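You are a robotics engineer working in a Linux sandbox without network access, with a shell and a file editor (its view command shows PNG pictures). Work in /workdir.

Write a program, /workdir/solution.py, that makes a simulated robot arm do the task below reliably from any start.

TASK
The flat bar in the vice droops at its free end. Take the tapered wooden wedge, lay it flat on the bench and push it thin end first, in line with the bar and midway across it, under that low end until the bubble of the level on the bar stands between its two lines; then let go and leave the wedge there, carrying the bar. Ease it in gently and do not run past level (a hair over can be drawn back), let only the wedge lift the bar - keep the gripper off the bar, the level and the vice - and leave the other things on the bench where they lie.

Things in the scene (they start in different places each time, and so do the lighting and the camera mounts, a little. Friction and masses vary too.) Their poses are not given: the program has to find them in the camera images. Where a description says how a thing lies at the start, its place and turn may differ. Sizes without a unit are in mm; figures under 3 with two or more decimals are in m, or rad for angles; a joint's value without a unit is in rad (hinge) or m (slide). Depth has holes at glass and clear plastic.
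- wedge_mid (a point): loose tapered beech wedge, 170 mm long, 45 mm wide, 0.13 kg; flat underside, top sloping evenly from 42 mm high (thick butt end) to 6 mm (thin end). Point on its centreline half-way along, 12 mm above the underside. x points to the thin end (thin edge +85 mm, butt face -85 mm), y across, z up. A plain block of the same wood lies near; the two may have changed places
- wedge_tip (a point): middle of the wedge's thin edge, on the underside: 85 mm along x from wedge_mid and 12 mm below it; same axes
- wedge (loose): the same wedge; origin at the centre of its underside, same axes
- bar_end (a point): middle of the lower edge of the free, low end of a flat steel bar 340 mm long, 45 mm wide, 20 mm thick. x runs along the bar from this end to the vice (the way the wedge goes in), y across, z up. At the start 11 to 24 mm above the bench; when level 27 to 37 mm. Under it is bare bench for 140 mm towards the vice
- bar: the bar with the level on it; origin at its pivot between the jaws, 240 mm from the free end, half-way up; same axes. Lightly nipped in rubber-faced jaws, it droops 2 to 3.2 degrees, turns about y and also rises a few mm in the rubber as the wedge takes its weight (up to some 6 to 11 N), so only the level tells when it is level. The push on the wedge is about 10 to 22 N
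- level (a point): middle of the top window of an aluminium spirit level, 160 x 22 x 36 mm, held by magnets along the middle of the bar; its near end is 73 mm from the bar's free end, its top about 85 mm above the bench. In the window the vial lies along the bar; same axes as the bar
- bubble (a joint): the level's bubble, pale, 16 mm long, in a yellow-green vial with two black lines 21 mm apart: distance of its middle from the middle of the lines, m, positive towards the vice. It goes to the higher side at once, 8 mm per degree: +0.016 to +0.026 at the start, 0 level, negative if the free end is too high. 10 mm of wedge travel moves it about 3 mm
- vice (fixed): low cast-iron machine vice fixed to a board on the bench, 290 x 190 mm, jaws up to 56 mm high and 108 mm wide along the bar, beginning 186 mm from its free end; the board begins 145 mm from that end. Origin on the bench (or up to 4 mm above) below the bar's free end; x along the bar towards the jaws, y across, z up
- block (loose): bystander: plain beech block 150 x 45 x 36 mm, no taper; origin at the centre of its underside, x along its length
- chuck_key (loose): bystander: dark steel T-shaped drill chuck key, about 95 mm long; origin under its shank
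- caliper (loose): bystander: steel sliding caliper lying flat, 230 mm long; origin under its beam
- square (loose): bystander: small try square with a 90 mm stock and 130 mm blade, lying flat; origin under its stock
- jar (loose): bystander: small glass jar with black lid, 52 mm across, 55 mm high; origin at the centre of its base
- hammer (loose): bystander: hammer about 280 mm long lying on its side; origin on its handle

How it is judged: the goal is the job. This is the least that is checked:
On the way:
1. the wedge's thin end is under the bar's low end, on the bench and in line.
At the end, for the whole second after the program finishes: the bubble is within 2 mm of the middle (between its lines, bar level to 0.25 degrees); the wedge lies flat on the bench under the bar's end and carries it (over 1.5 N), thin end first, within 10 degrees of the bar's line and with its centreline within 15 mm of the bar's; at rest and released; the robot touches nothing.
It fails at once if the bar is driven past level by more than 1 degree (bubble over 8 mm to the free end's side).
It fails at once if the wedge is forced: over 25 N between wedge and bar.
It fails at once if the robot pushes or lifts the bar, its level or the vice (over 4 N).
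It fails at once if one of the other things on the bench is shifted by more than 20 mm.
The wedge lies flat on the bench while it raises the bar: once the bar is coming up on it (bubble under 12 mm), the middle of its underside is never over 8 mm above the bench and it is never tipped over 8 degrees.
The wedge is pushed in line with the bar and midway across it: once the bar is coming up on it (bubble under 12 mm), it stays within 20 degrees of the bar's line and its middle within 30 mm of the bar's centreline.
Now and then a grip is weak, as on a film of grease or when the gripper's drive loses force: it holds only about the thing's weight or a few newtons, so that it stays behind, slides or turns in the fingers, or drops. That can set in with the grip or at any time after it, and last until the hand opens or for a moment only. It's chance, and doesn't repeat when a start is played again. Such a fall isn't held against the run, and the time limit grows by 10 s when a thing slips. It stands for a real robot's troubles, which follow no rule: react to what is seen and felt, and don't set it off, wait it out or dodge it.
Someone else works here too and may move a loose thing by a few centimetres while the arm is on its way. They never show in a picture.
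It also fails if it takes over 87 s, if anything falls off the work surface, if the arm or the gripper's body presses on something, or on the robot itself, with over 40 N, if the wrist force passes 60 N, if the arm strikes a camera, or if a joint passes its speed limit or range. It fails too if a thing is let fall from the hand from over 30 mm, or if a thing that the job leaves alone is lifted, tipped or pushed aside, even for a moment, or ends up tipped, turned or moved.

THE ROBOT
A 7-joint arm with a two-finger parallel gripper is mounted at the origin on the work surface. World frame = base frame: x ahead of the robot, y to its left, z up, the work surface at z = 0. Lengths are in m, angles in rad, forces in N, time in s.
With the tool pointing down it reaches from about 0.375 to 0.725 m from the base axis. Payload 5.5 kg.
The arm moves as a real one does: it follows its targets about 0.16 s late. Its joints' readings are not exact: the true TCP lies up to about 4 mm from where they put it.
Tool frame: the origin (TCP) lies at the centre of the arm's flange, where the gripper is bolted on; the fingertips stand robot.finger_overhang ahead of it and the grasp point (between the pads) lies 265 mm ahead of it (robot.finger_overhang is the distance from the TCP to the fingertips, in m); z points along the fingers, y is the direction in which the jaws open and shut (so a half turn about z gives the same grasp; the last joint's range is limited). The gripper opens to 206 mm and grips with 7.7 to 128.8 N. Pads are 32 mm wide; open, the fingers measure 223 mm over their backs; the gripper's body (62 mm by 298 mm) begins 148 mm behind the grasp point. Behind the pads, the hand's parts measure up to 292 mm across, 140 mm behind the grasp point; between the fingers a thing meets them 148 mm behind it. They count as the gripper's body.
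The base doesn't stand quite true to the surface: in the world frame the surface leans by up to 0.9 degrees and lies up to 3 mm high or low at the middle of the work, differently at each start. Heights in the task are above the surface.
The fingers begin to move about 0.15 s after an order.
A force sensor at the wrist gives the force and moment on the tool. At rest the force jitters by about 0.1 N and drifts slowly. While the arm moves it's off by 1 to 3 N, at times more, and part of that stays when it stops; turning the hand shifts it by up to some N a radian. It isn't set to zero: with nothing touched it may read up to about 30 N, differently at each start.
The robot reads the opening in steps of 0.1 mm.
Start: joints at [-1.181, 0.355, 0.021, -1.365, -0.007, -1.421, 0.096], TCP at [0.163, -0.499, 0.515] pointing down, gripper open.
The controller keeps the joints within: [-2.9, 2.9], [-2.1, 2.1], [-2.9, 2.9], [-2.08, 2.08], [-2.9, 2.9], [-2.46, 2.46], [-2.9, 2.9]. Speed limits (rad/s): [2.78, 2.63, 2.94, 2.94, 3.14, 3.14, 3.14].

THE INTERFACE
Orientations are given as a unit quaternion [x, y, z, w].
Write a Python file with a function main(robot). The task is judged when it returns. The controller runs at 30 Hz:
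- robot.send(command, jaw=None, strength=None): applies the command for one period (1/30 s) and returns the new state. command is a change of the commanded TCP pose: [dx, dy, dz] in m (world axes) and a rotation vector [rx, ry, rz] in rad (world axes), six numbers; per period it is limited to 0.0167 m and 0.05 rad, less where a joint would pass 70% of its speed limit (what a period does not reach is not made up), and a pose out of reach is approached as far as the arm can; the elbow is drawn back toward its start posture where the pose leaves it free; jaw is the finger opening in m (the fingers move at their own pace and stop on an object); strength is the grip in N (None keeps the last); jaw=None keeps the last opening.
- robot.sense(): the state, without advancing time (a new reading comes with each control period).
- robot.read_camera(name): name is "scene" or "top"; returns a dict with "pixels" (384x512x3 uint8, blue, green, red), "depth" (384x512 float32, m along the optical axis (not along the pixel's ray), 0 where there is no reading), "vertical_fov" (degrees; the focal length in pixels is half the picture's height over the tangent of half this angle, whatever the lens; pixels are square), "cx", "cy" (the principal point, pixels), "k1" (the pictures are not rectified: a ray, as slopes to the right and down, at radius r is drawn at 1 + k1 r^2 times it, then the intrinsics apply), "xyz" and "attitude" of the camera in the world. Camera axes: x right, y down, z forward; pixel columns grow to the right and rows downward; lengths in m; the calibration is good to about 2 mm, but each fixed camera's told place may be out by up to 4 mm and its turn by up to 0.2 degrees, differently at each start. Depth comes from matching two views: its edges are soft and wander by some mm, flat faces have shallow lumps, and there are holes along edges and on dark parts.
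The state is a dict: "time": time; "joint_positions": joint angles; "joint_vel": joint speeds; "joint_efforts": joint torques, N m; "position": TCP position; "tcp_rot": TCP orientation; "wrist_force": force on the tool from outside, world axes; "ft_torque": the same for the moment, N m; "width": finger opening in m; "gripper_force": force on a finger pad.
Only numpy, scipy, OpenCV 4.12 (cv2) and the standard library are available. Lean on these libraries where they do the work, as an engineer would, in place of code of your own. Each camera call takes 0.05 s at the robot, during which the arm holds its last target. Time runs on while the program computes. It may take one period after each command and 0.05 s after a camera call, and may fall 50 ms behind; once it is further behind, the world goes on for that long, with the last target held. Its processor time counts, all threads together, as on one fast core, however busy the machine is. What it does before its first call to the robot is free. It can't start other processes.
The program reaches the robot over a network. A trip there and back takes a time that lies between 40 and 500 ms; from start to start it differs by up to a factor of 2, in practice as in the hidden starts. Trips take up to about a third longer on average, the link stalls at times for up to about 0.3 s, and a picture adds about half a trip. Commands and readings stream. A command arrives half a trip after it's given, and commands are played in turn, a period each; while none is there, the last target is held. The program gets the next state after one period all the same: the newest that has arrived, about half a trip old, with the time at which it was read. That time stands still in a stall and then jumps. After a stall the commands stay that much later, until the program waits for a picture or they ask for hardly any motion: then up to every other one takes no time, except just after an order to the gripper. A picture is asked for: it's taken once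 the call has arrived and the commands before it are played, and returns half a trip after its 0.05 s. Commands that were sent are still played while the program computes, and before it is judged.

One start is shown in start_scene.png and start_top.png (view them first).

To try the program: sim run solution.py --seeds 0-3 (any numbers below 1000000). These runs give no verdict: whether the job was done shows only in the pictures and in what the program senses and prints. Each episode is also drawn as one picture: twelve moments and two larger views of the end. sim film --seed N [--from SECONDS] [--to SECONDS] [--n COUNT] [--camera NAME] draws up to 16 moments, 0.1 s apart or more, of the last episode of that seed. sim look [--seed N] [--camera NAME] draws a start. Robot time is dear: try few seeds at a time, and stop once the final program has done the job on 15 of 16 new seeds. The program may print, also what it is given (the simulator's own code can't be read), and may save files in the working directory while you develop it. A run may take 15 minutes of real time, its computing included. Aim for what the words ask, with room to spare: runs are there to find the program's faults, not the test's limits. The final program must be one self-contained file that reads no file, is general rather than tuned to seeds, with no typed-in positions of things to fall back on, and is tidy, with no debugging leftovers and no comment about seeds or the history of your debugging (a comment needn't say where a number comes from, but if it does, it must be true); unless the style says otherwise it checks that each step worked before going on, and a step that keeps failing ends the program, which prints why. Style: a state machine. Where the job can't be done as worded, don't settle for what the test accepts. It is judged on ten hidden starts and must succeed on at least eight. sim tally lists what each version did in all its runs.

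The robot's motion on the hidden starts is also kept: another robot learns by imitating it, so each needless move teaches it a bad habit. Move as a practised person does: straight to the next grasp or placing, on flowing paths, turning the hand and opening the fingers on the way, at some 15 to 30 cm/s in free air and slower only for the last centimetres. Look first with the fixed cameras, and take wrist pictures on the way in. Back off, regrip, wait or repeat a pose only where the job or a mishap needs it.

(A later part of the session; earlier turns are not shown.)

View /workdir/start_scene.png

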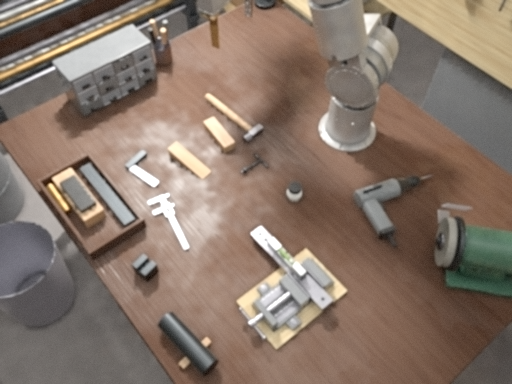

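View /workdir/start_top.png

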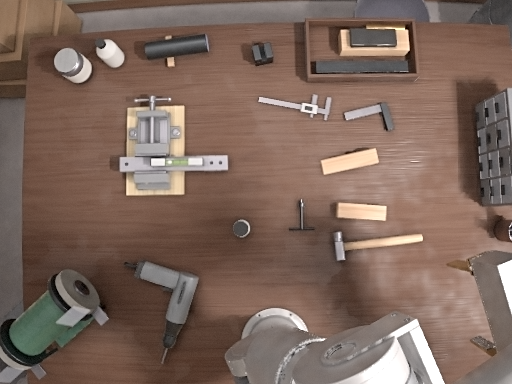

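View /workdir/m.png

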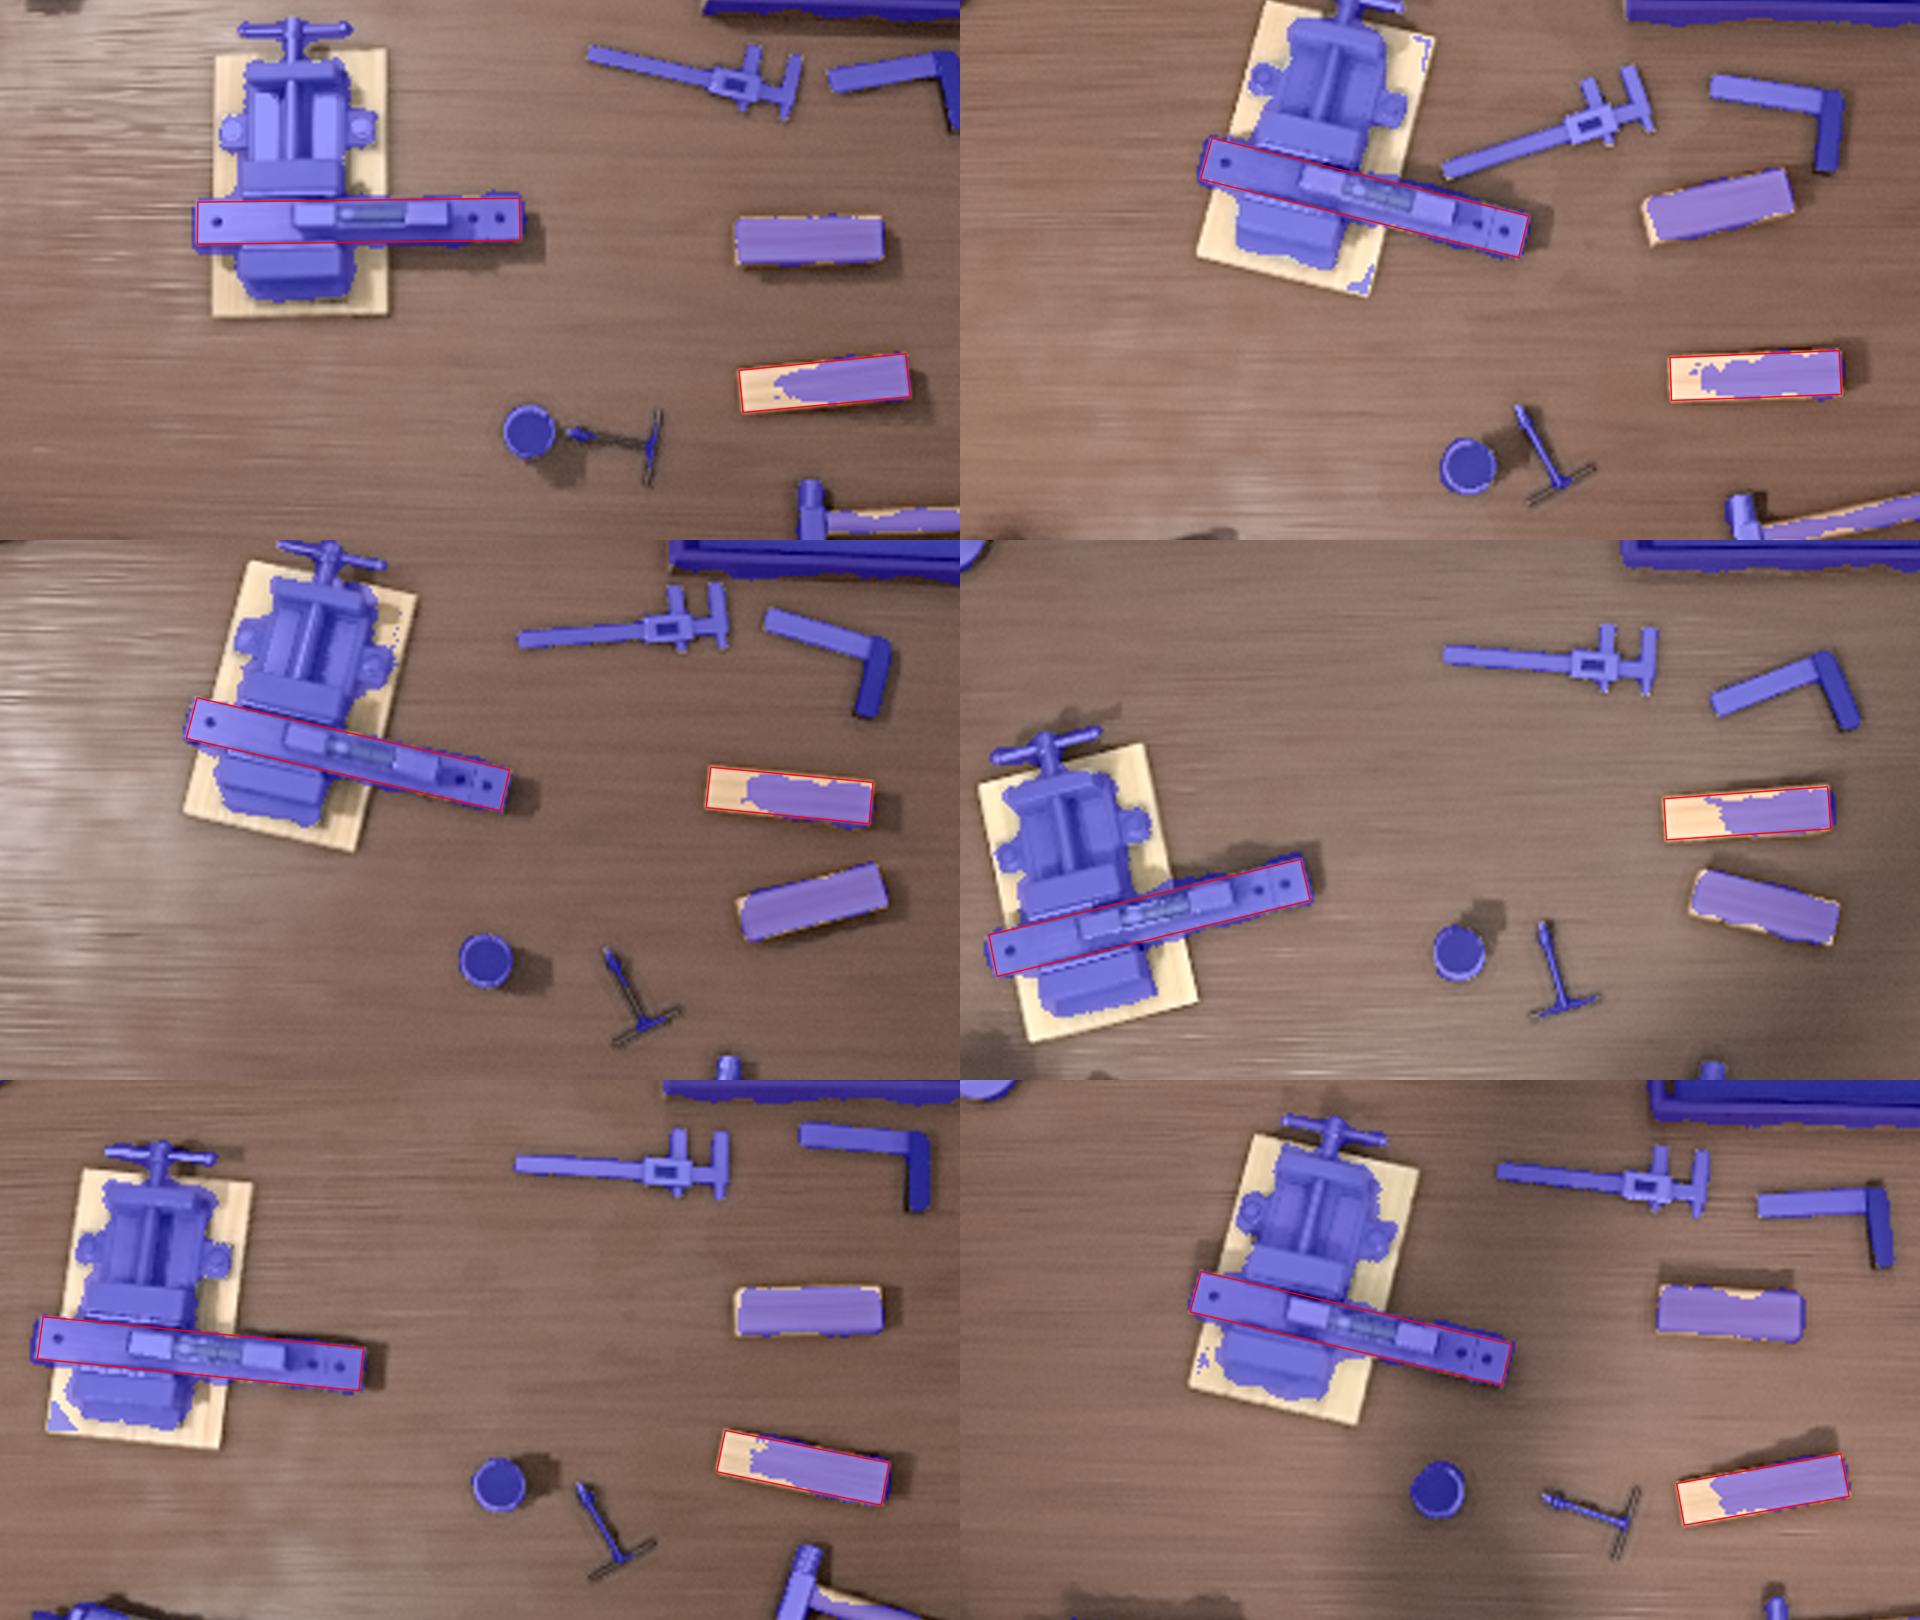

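```bash
cd /workdir; cat solution.py wrap.txt > dev.py; sim run dev.py --seeds 0-3
```

```text
seed 0: stopped at 8.93 s: the force at the wrist passed 60 N (8.93 s, 0.21 s of it while the program computed)
  peaks (forces smoothed over 0.04 s; joint_speed as a share of its limit): {'wrist_N': 60.05, 'joint_speed': 0.18}
  printed:
      0.0 s  survey
      0.4 s  approach
      2.4 s  inspect
             the wedge is not seen lying flat
      2.7 s  stand_aside
      3.4 s  inspect
             moved [-0.1 -0.1] 0.1 [ 0.45  -0.245  1.592]
      3.8 s  grasp
      5.7 s  carry
             carry 0.02 0.34 0.061 [-5. -5. -5. -5. -0. -0. -0. -0. -0.] 0.040694437835764395
      7.4 s  set_down
    key 10057
seed 1: stopped at 9.44 s: the force at the wrist passed 60 N (9.44 s, 0.22 s of it while the program computed)
  peaks (forces smoothed over 0.04 s; joint_speed as a share of its limit): {'wrist_N': 61.29, 'joint_speed': 0.19}
  printed:
      0.0 s  survey
      0.5 s  approach
      2.8 s  inspect
             moved [ 0.1 -0.6] 0.7 [ 0.554 -0.233  1.605]
      3.4 s  grasp
      5.0 s  carry
             carry 0.02 0.34 0.061 [0. 0. 0. 0. 0. 0. 0. 0. 0.] 0.04104660596218376
      7.7 s  set_down
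    key 52311
seed 2: stopped at 8.62 s: the force at the wrist passed 60 N (8.62 s, 0.23 s of it while the program computed)
  peaks (forces smoothed over 0.04 s; joint_speed as a share of its limit): {'wrist_N': 60.18, 'joint_speed': 0.27}; upsets: ['wedge was moved 19 mm at 2.5 s']
  printed:
      0.0 s  survey
      0.4 s  approach
      2.8 s  inspect
             moved [ -7.2 -17.6] -0.3 [ 0.604 -0.257  1.454]
      3.3 s  grasp
      5.1 s  carry
             carry 0.02 0.34 0.077 [0. 0. 0. 0. 0. 0. 0. 0. 0.] 0.061378938325216056
      7.0 s  set_down
    key 48498
seed 3: ran (11.92 s, 0.26 s of it while the program computed)
  peaks (forces smoothed over 0.04 s; joint_speed as a share of its limit): {'wrist_N': 54.55, 'joint_speed': 0.2}; upsets: ['wedge was moved 25 mm at 1.6 s']
  printed:
      0.0 s  survey
      0.4 s  approach
      2.3 s  inspect
             the wedge is not seen lying flat
      2.8 s  stand_aside
      3.5 s  inspect
             moved [22.6 10.2] 0.1 [ 0.416 -0.231  1.687]
      3.9 s  grasp
      5.9 s  carry
             carry 0.07082236033678055 0.34 0.077 [0. 0. 0. 0. 0. 0. 0. 0. 0.] 0.055871908360614335
      8.7 s  set_down
             down -2.1333333333333324 1.0546678286837072 [-5.7  2.  54.8]
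             grip [-0.0801 -0.0023  0.0023] 0.0015108720699502356
     10.2 s  push
    stopped: the wedge is jammed
    key 35403
seed 0 drawn, picture: /workdir/pics/film_11_0.png
seed 1 drawn, picture: /workdir/pics/film_11_1.png
seed 2 drawn, picture: /workdir/pics/film_11_2.png
seed 3 drawn, picture: /workdir/pics/film_11_3.png
4 run
```

```bash
cd /workdir; cat > lg.py <<'E'
import pickle,sys,numpy as np
from scipy.spatial.transform import Rotation as R
np.set_printoptions(precision=2,suppress=True,linewidth=200)
log,pics=pickle.load(open('data/run_%s.pkl'%sys.argv[1],'rb'))
p=pics[0][1]['position'].copy();Rc=R.from_quat(pics[0][1]['tcp_rot']);f0=pics[0][1]['wrist_force'];t0=pics[0][1]['ft_torque']
for i,(c,j,s) in enumerate(log):
    p+=c[:3];Rc=R.from_rotvec(c[3:])*Rc
    if float(sys.argv[2])<=s['time']<=float(sys.argv[3]) and i%int(sys.argv[4])==0:
        print('%.2f'%s['time'],(p+Rc.apply([0,0,.2769]))*1000,(s['position']+R.from_quat(s['tcp_rot']).apply([0,0,.2769]))*1000,'F',s['wrist_force']-f0,'T',s['ft_torque']-t0,'w%.1f g%.1f'%(s['width']*1000,s['gripper_force']))
E
python3 lg.py 35403 4.9 6.6 2; echo; python3 lg.py 35403 8.4 12 1;echo;  python3 lg.py 10057 7.2 12 1
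python3 -c "
import pickle,cv2,numpy as np
a=[pickle.load(open('data/run_%s.pkl'%k,'rb'))[1] for k in ('10057','35403')]
cv2.imwrite('m.png',np.vstack([np.hstack([p[i][2]['pixels'] for i in (1,2,-1)]) for p in a]))"
```

View /workdir/m.png

```text
4.92 [ 424.58 -310.8    26.26] [ 420.72 -316.21   60.8 ] F [-0.44  1.3  -1.15] T [-0.69 -0.06 -0.02] w77.0 g0.0
4.99 [ 424.64 -310.79   22.17] [ 419.94 -312.47   53.54] F [-1.39  0.8  -1.22] T [-0.69 -0.01 -0.01] w77.0 g0.0
5.07 [ 424.68 -310.79   19.01] [ 421.24 -311.77   47.79] F [ 0.92 -0.32  0.49] T [-0.69 -0.07 -0.02] w77.0 g0.0
5.12 [ 424.71 -310.78   16.86] [ 422.63 -312.31   43.8 ] F [ 0.9  -0.67  0.34] T [-0.73 -0.09 -0.05] w77.0 g0.0
5.20 [ 424.73 -310.78   15.67] [ 424.33 -313.25   36.49] F [-0.17 -0.87 -0.02] T [-0.78 -0.11 -0.04] w77.0 g0.0
5.27 [ 424.74 -310.78   15.21] [ 424.78 -313.15   30.54] F [ 1.17 -0.99 -0.94] T [-0.79 -0.1  -0.05] w77.0 g0.0
5.33 [ 424.74 -310.78   15.12] [ 424.62 -312.4    25.23] F [ 0.55 -0.06 -0.4 ] T [-0.79 -0.09 -0.05] w77.0 g0.0
5.38 [ 424.74 -310.78   15.12] [ 424.42 -311.85   22.47] F [ 0.59 -0.29 -0.53] T [-0.78 -0.09 -0.03] w77.0 g0.0
5.46 [ 424.74 -310.78   15.12] [ 424.19 -311.08   18.49] F [ 0.06  0.01 -0.36] T [-0.78 -0.09 -0.03] w77.0 g0.0
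5.53 [ 424.74 -310.78   15.12] [ 424.29 -310.93   16.76] F [ 0.17 -0.08 -0.76] T [-0.76 -0.09 -0.03] w77.0 g0.0
5.59 [ 424.74 -310.78   15.12] [ 424.56 -311.07   16.01] F [ 0.17 -0.12 -0.38] T [-0.77 -0.08 -0.04] w77.0 g0.0
5.66 [ 424.74 -310.78   15.12] [ 424.86 -311.31   15.85] F [ 0.21 -0.39  0.08] T [-0.77 -0.1  -0.04] w77.0 g0.0
5.73 [ 424.74 -310.78   15.12] [ 425.01 -311.43   15.8 ] F [ 0.09 -0.28  0.42] T [-0.76 -0.09 -0.04] w77.0 g0.0
5.80 [ 424.74 -310.78   15.12] [ 425.06 -311.47   15.78] F [ 0.25 -0.25 -0.04] T [-0.77 -0.06 -0.03] w68.4 g0.0
5.86 [ 424.74 -310.78   15.12] [ 425.08 -311.49   15.77] F [ 0.2  -0.28 -0.06] T [-0.77 -0.06 -0.03] w55.3 g0.0
5.93 [ 424.74 -310.78   15.12] [ 425.08 -311.47   15.77] F [ 0.56 -0.06  0.89] T [-0.76 -0.19 -0.07] w44.6 g59.9
5.99 [ 424.74 -310.78   15.26] [ 425.05 -311.44   15.76] F [ 0.54 -0.89  3.03] T [-0.67 -0.29 -0.12] w44.6 g59.9
6.04 [ 424.72 -310.78   16.19] [ 425.04 -311.43   15.76] F [ 0.8  -1.15  3.18] T [-0.67 -0.32 -0.12] w44.6 g59.9
6.12 [ 424.68 -310.79   18.83] [ 425.03 -311.42   15.76] F [ 0.89 -0.97  2.64] T [-0.69 -0.32 -0.12] w44.6 g59.9
6.19 [ 424.61 -310.8    23.83] [ 425.02 -311.42   15.76] F [ 1.01 -0.77  2.86] T [-0.68 -0.29 -0.12] w44.6 g59.9
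6.27 [ 424.51 -310.81   31.19] [ 425.02 -311.41   15.76] F [ 0.59 -0.58  2.45] T [-0.63 -0.23 -0.1 ] w44.6 g59.9
6.33 [ 424.38 -310.83   40.26] [ 425.02 -311.41   15.76] F [ 0.72 -0.99  2.18] T [-0.73 -0.27 -0.12] w44.6 g59.9
6.40 [ 424.23 -310.85   50.12] [ 425.02 -311.4    15.76] F [ 0.56 -1.08  2.21] T [-0.79 -0.19 -0.07] w44.6 g59.9
6.47 [ 424.2  -310.75   60.  ] [ 424.96 -311.3    15.79] F [ 1.49 -1.36 -1.29] T [-1.05 -0.27 -0.11] w44.6 g59.9
6.53 [ 424.81 -309.93   69.16] [ 422.96 -309.4    17.37] F [-0.73 -0.02 -3.55] T [-1.07 -0.14 -0.05] w44.6 g59.9
6.60 [ 426.9  -307.47   76.72] [ 420.64 -307.46   22.68] F [-0.48  0.66 -2.04] T [-0.98 -0.03 -0.01] w44.6 g59.9

8.43 [ 600.74 -112.2    26.53] [ 597.74 -115.97   81.99] F [ 0.29  0.71 -0.41] T [-0.76  0.01 -0.03] w44.6 g59.9
8.47 [ 600.76 -112.2    24.74] [ 599.97 -114.57   78.47] F [1.28 0.31 0.19] T [-0.86 -0.1  -0.07] w44.6 g59.9
8.47 [ 600.78 -112.19   23.5 ] [ 600.49 -114.29   77.52] F [1.02 0.21 0.39] T [-0.87 -0.1  -0.06] w44.6 g59.9
8.53 [ 600.79 -112.19   22.73] [ 602.98 -113.1    71.21] F [ 2.01 -0.32 -0.54] T [-0.91 -0.15 -0.09] w44.6 g59.9
8.57 [ 600.8  -112.19   22.31] [ 603.89 -112.39   65.16] F [ 2.28 -0.11 -0.99] T [-0.96 -0.16 -0.1 ] w44.6 g59.9
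8.60 [ 600.8  -112.19   22.13] [ 603.85 -111.83   59.94] F [ 1.33 -0.05 -0.22] T [-0.98 -0.12 -0.09] w44.6 g59.9
8.63 [ 600.8  -112.19   22.08] [ 603.32 -111.24   54.57] F [ 0.48 -0.01 -1.22] T [-1.   -0.07 -0.06] w44.6 g59.9
8.65 [ 600.8  -112.19   22.07] [ 602.95 -110.93   51.88] F [ 0.74  0.46 -0.71] T [-1.04 -0.06 -0.06] w44.6 g59.9
8.70 [ 600.8  -112.19   22.07] [ 601.63 -110.17   44.1 ] F [ 0.25  0.35 -2.16] T [-0.99 -0.02 -0.05] w44.6 g59.9
8.73 [ 600.8  -112.19   22.07] [ 600.76 -110.02   39.34] F [ 0.12  0.74 -3.45] T [-0.98 -0.02 -0.04] w44.6 g59.9
8.77 [ 600.8  -112.19   22.07] [ 600.03 -110.15   35.09] F [-0.9   0.73 -2.86] T [-1.04  0.   -0.03] w44.6 g59.9
8.80 [ 600.8  -112.19   22.07] [ 599.53 -110.43   31.47] F [-0.83 -0.11 -2.87] T [-1.06  0.   -0.02] w44.6 g59.9
8.83 [ 600.8  -112.19   22.07] [ 599.27 -110.79   28.52] F [-1.01  0.25 -2.5 ] T [-1.06  0.01 -0.02] w44.6 g59.9
8.87 [ 600.8  -112.19   22.07] [ 599.27 -111.18   26.27] F [-0.98 -0.76 -3.31] T [-1.08 -0.   -0.02] w44.6 g59.9
8.90 [ 600.8  -112.19   22.07] [ 599.46 -111.52   24.68] F [ 0.09 -0.96 -3.17] T [-1.07 -0.02 -0.04] w44.6 g59.9
8.92 [ 600.8  -112.19   22.07] [ 599.62 -111.66   24.1 ] F [ 0.02 -0.85 -2.63] T [-1.06 -0.02 -0.03] w44.6 g59.9
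8.97 [ 600.8  -112.19   22.07] [ 600.25 -112.     23.14] F [ 0.85 -0.64 -2.69] T [-1.05 -0.05 -0.05] w44.6 g59.9
9.00 [ 600.8  -112.19   22.05] [ 600.65 -112.12   22.93] F [ 0.81 -0.74 -2.1 ] T [-1.03 -0.05 -0.04] w44.6 g59.9
9.02 [ 600.8  -112.19   21.96] [ 600.83 -112.15   22.91] F [ 0.47 -0.45 -1.74] T [-1.   -0.04 -0.05] w44.6 g59.9
9.07 [ 600.81 -112.19   21.78] [ 601.15 -112.16   22.85] F [ 0.41  0.15 -1.56] T [-1.   -0.06 -0.04] w44.6 g59.9
9.07 [ 600.81 -112.19   21.53] [ 601.19 -112.15   22.85] F [ 0.44  0.05 -1.43] T [-1.   -0.06 -0.06] w44.6 g59.9
9.13 [ 600.81 -112.19   21.27] [ 601.33 -112.11   22.81] F [ 0.31 -0.29 -1.78] T [-0.99 -0.04 -0.04] w44.6 g59.9
9.15 [ 600.82 -112.19   21.  ] [ 601.36 -112.1    22.81] F [ 0.09 -0.4  -1.45] T [-0.99 -0.03 -0.05] w44.6 g59.9
9.19 [ 600.82 -112.19   20.73] [ 601.38 -112.12   22.79] F [ 0.02 -0.39 -1.47] T [-0.99 -0.04 -0.04] w44.6 g59.9
9.23 [ 600.82 -112.19   20.47] [ 601.39 -112.16   22.78] F [ 0.03 -0.28 -1.72] T [-0.99 -0.04 -0.04] w44.6 g59.9
9.26 [ 600.83 -112.19   20.2 ] [ 601.38 -112.18   22.77] F [-0.11 -0.16 -1.31] T [-0.99 -0.03 -0.04] w44.6 g59.9
9.28 [ 600.83 -112.19   19.93] [ 601.38 -112.22   22.76] F [ 0.   -0.42 -1.36] T [-0.99 -0.03 -0.06] w44.6 g59.9
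9.32 [ 600.84 -112.18   19.67] [ 601.38 -112.29   22.75] F [-0.28 -0.36 -1.36] T [-0.99 -0.03 -0.05] w44.6 g59.9
9.34 [ 600.84 -112.18   19.4 ] [ 601.4  -112.32   22.74] F [-0.37 -0.33 -1.48] T [-0.99 -0.02 -0.05] w44.6 g59.9
9.40 [ 600.84 -112.18   19.13] [ 601.53 -112.45   22.71] F [-0.24 -0.4  -1.38] T [-0.99 -0.03 -0.04] w44.6 g59.9
9.43 [ 600.85 -112.18   18.87] [ 601.6  -112.51   22.68] F [-0.24 -0.32 -1.23] T [-0.99 -0.04 -0.04] w44.6 g59.9
9.46 [ 600.85 -112.18   18.6 ] [ 601.65 -112.57   22.6 ] F [-0.17 -0.43 -1.29] T [-1.   -0.03 -0.05] w44.6 g59.9
9.48 [ 600.85 -112.18   18.33] [ 601.66 -112.6    22.53] F [-0.19 -0.52 -0.9 ] T [-0.99 -0.02 -0.05] w44.6 g59.9
9.53 [ 600.86 -112.18   18.07] [ 601.58 -112.61   22.2 ] F [-0.06 -0.34 -0.75] T [-0.98 -0.04 -0.05] w44.6 g59.9
9.55 [ 600.86 -112.18   17.8 ] [ 601.53 -112.6    22.05] F [-0.07 -0.52 -0.96] T [-0.99 -0.05 -0.05] w44.6 g59.9
9.59 [ 600.87 -112.18   17.53] [ 601.38 -112.56   21.6 ] F [-0.28 -0.54 -0.91] T [-0.99 -0.02 -0.04] w44.6 g59.9
9.63 [ 600.87 -112.18   17.27] [ 601.23 -112.51   21.09] F [-0.24 -0.17 -1.27] T [-1.   -0.03 -0.04] w44.6 g59.9
9.67 [ 600.87 -112.18   17.  ] [ 601.12 -112.47   20.67] F [ 0.16 -0.46 -1.19] T [-1.   -0.03 -0.04] w44.6 g59.9
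9.70 [ 600.88 -112.18   16.73] [ 601.04 -112.44   20.27] F [-0.3  -0.52 -1.38] T [-0.99 -0.03 -0.04] w44.6 g59.9
9.73 [ 600.88 -112.18   16.47] [ 600.98 -112.43   19.88] F [ 0.22 -0.67 -1.09] T [-0.96 -0.05 -0.04] w44.6 g59.9
9.77 [ 600.89 -112.18   16.2 ] [ 600.94 -112.42   19.53] F [ 0.32 -0.37 -0.31] T [-0.87 -0.07 -0.05] w44.6 g59.9
9.79 [ 600.89 -112.18   15.93] [ 600.92 -112.44   19.39] F [-3.43 -1.54 20.71] T [1.02 0.64 0.29] w44.6 g60.0
10.18 [ 600.9  -112.15   16.07] [ 600.92 -112.51   19.27] F [-5.18  1.69 52.1 ] T [5.19 1.23 0.39] w44.6 g59.9

7.20 [ 536.   -179.67   18.11] [ 524.66 -196.81   33.56] F [ 2.7  -0.8   1.02] T [-1.04  0.12 -0.06] w44.7 g60.0
7.23 [ 536.   -179.67   17.69] [ 527.18 -192.16   32.96] F [3.39 1.04 0.25] T [-1.    0.12 -0.07] w44.7 g60.0
7.27 [ 536.   -179.67   17.48] [ 529.39 -188.03   32.09] F [2.76 0.47 0.51] T [-0.99  0.11 -0.07] w44.7 g60.0
7.31 [ 536.   -179.67   17.41] [ 531.71 -183.81   30.6 ] F [3.92 0.34 0.99] T [-0.93  0.13 -0.06] w44.7 g60.0
7.33 [ 536.   -179.67   17.39] [ 532.89 -181.88   29.48] F [ 4.4  -0.51 -0.37] T [-0.98  0.11 -0.07] w44.7 g60.0
7.37 [ 536.   -179.67   17.39] [ 534.27 -180.15   28.13] F [ 4.52 -0.03  0.21] T [-0.99  0.1  -0.09] w44.7 g60.0
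7.40 [ 536.   -179.67   17.39] [ 535.36 -179.26   26.97] F [ 3.49 -0.13  0.54] T [-1.01  0.16 -0.06] w44.7 g60.0
7.44 [ 536.   -179.67   17.39] [ 536.32 -179.06   25.72] F [ 3.04 -0.14 -0.2 ] T [-1.04  0.19 -0.06] w44.7 g60.0
7.47 [ 536.   -179.67   17.39] [ 536.75 -179.37   24.7 ] F [ 3.37 -0.8   0.23] T [-1.07  0.19 -0.05] w44.7 g60.0
7.51 [ 536.   -179.67   17.39] [ 536.96 -179.79   23.65] F [ 2.34 -1.78  2.52] T [-0.55  0.15  0.1 ] w44.7 g60.0
7.53 [ 536.   -179.67   17.39] [ 537.   -179.89   23.13] F [ 2.59 -1.52  4.  ] T [-0.21  0.12  0.17] w44.7 g60.0
7.58 [ 536.   -179.67   17.39] [ 537.04 -179.98   21.7 ] F [ 2.75 -2.93  6.09] T [ 0.12 -0.15  0.07] w44.7 g60.0
7.61 [ 536.   -179.67   17.39] [ 537.13 -179.99   20.9 ] F [ 2.68 -2.78  6.36] T [ 0.15 -0.22  0.  ] w44.7 g60.0
7.64 [ 536.   -179.67   17.39] [ 537.18 -180.04   20.21] F [ 2.08 -3.34  6.41] T [ 0.09 -0.13  0.04] w44.7 g60.0
7.66 [ 536.   -179.67   17.39] [ 537.18 -180.05   19.93] F [ 2.33 -3.23  6.88] T [ 0.16 -0.17  0.07] w44.7 g60.0
7.70 [ 536.   -179.67   17.37] [ 537.14 -180.05   19.35] F [ 2.78 -3.01  6.27] T [ 0.07 -0.3  -0.09] w44.7 g60.0
7.72 [ 536.   -179.67   17.28] [ 537.09 -180.03   19.1 ] F [ 1.99 -2.94  6.76] T [ 0.18 -0.14  0.08] w44.7 g60.0
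7.77 [ 536.   -179.66   17.1 ] [ 537.01 -180.     18.83] F [ 3.09 -3.12  6.97] T [ 0.13 -0.39 -0.13] w44.7 g60.0
7.80 [ 536.   -179.66   16.86] [ 536.92 -179.96   18.71] F [ 2.85 -2.57  6.71] T [ 0.14 -0.28 -0.06] w44.7 g60.0
7.83 [ 536.   -179.66   16.59] [ 536.86 -179.93   18.66] F [ 3.45 -2.97  6.89] T [ 0.04 -0.47 -0.22] w44.7 g60.0
7.87 [ 536.   -179.66   16.32] [ 536.84 -179.93   18.61] F [ 3.35 -3.07  6.8 ] T [ 0.07 -0.41 -0.15] w44.7 g60.0
7.90 [ 536.   -179.65   16.06] [ 536.82 -179.92   18.58] F [ 3.17 -2.94  6.76] T [ 0.08 -0.4  -0.15] w44.7 g60.0
7.94 [ 536.   -179.65   15.79] [ 536.8  -179.92   18.55] F [ 3.21 -2.97  7.01] T [ 0.08 -0.4  -0.13] w44.7 g60.0
7.97 [ 536.   -179.65   15.52] [ 536.79 -179.91   18.54] F [ 3.1  -3.22  6.99] T [ 0.09 -0.39 -0.13] w44.7 g60.0
8.00 [ 536.   -179.65   15.26] [ 536.78 -179.9    18.52] F [ 3.09 -3.01  7.04] T [ 0.13 -0.39 -0.13] w44.7 g60.0
8.03 [ 536.   -179.64   14.99] [ 536.77 -179.91   18.5 ] F [ 3.11 -3.26  7.08] T [ 0.14 -0.37 -0.11] w44.7 g60.0
8.07 [ 536.   -179.64   14.72] [ 536.77 -179.92   18.43] F [ 3.14 -2.64  7.25] T [ 0.22 -0.34 -0.05] w44.7 g60.0
8.11 [ 536.   -179.64   14.46] [ 536.76 -179.93   18.37] F [ 2.48 -2.72  7.34] T [ 0.26 -0.13  0.14] w44.7 g60.0
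8.14 [ 536.   -179.64   14.19] [ 536.77 -179.95   18.29] F [ 2.83 -2.59  7.07] T [ 0.21 -0.29 -0.02] w44.7 g60.0
8.17 [ 536.   -179.63   13.92] [ 536.76 -179.97   18.21] F [ 2.5  -2.35  7.14] T [ 0.32 -0.26  0.04] w44.7 g60.0
8.19 [ 536.   -179.63   13.66] [ 536.73 -179.97   18.08] F [ 2.61 -2.55  7.61] T [ 0.28 -0.26  0.02] w44.7 g60.0
8.22 [ 536.   -179.63   13.39] [ 536.71 -179.99   17.93] F [ 2.38 -3.23  7.14] T [ 0.01 -0.26 -0.07] w44.7 g60.0
8.28 [ 536.   -179.63   13.12] [ 536.67 -180.05   17.47] F [ 3.46 -2.1   6.8 ] T [ 0.37 -0.43 -0.07] w44.7 g60.0
8.30 [ 536.   -179.62   12.86] [ 536.61 -180.08   17.26] F [ 2.97 -1.65  6.99] T [ 0.44 -0.22  0.12] w44.7 g60.0
8.34 [ 536.   -179.62   12.59] [ 536.52 -180.15   16.89] F [ 3.24 -1.03  7.56] T [ 0.75 -0.41  0.12] w44.7 g60.0
8.37 [ 536.   -179.62   12.32] [ 536.44 -180.21   16.65] F [ 3.94 -1.37  6.62] T [ 0.75 -0.65 -0.12] w44.7 g60.0
8.41 [ 536.   -179.62   12.06] [ 536.34 -180.29   16.22] F [ 3.52 -1.65  7.14] T [ 0.59 -0.58 -0.12] w44.7 g60.0
8.42 [ 536.   -179.61   11.79] [ 536.33 -180.29   16.13] F [ 3.1  -2.05  7.45] T [ 0.45 -0.48 -0.08] w44.7 g60.0
8.47 [ 536.   -179.61   11.52] [ 536.32 -180.24   15.5 ] F [ 2.44 -3.34  6.8 ] T [ 0.02 -0.27 -0.07] w44.7 g60.0
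8.51 [ 536.   -179.61   11.26] [ 536.31 -180.17   15.16] F [ 2.09 -2.67  7.08] T [ 0.09 -0.15  0.08] w44.7 g60.0
8.53 [ 536.   -179.61   10.99] [ 536.31 -180.13   14.93] F [ 2.47 -3.22  7.58] T [ 0.07 -0.28 -0.04] w44.7 g60.0
8.57 [ 536.   -179.6    10.72] [ 536.3  -180.12   14.73] F [-1.26 -4.96 29.35] T [ 1.66 -0.28  0.25] w44.7 g60.0
```

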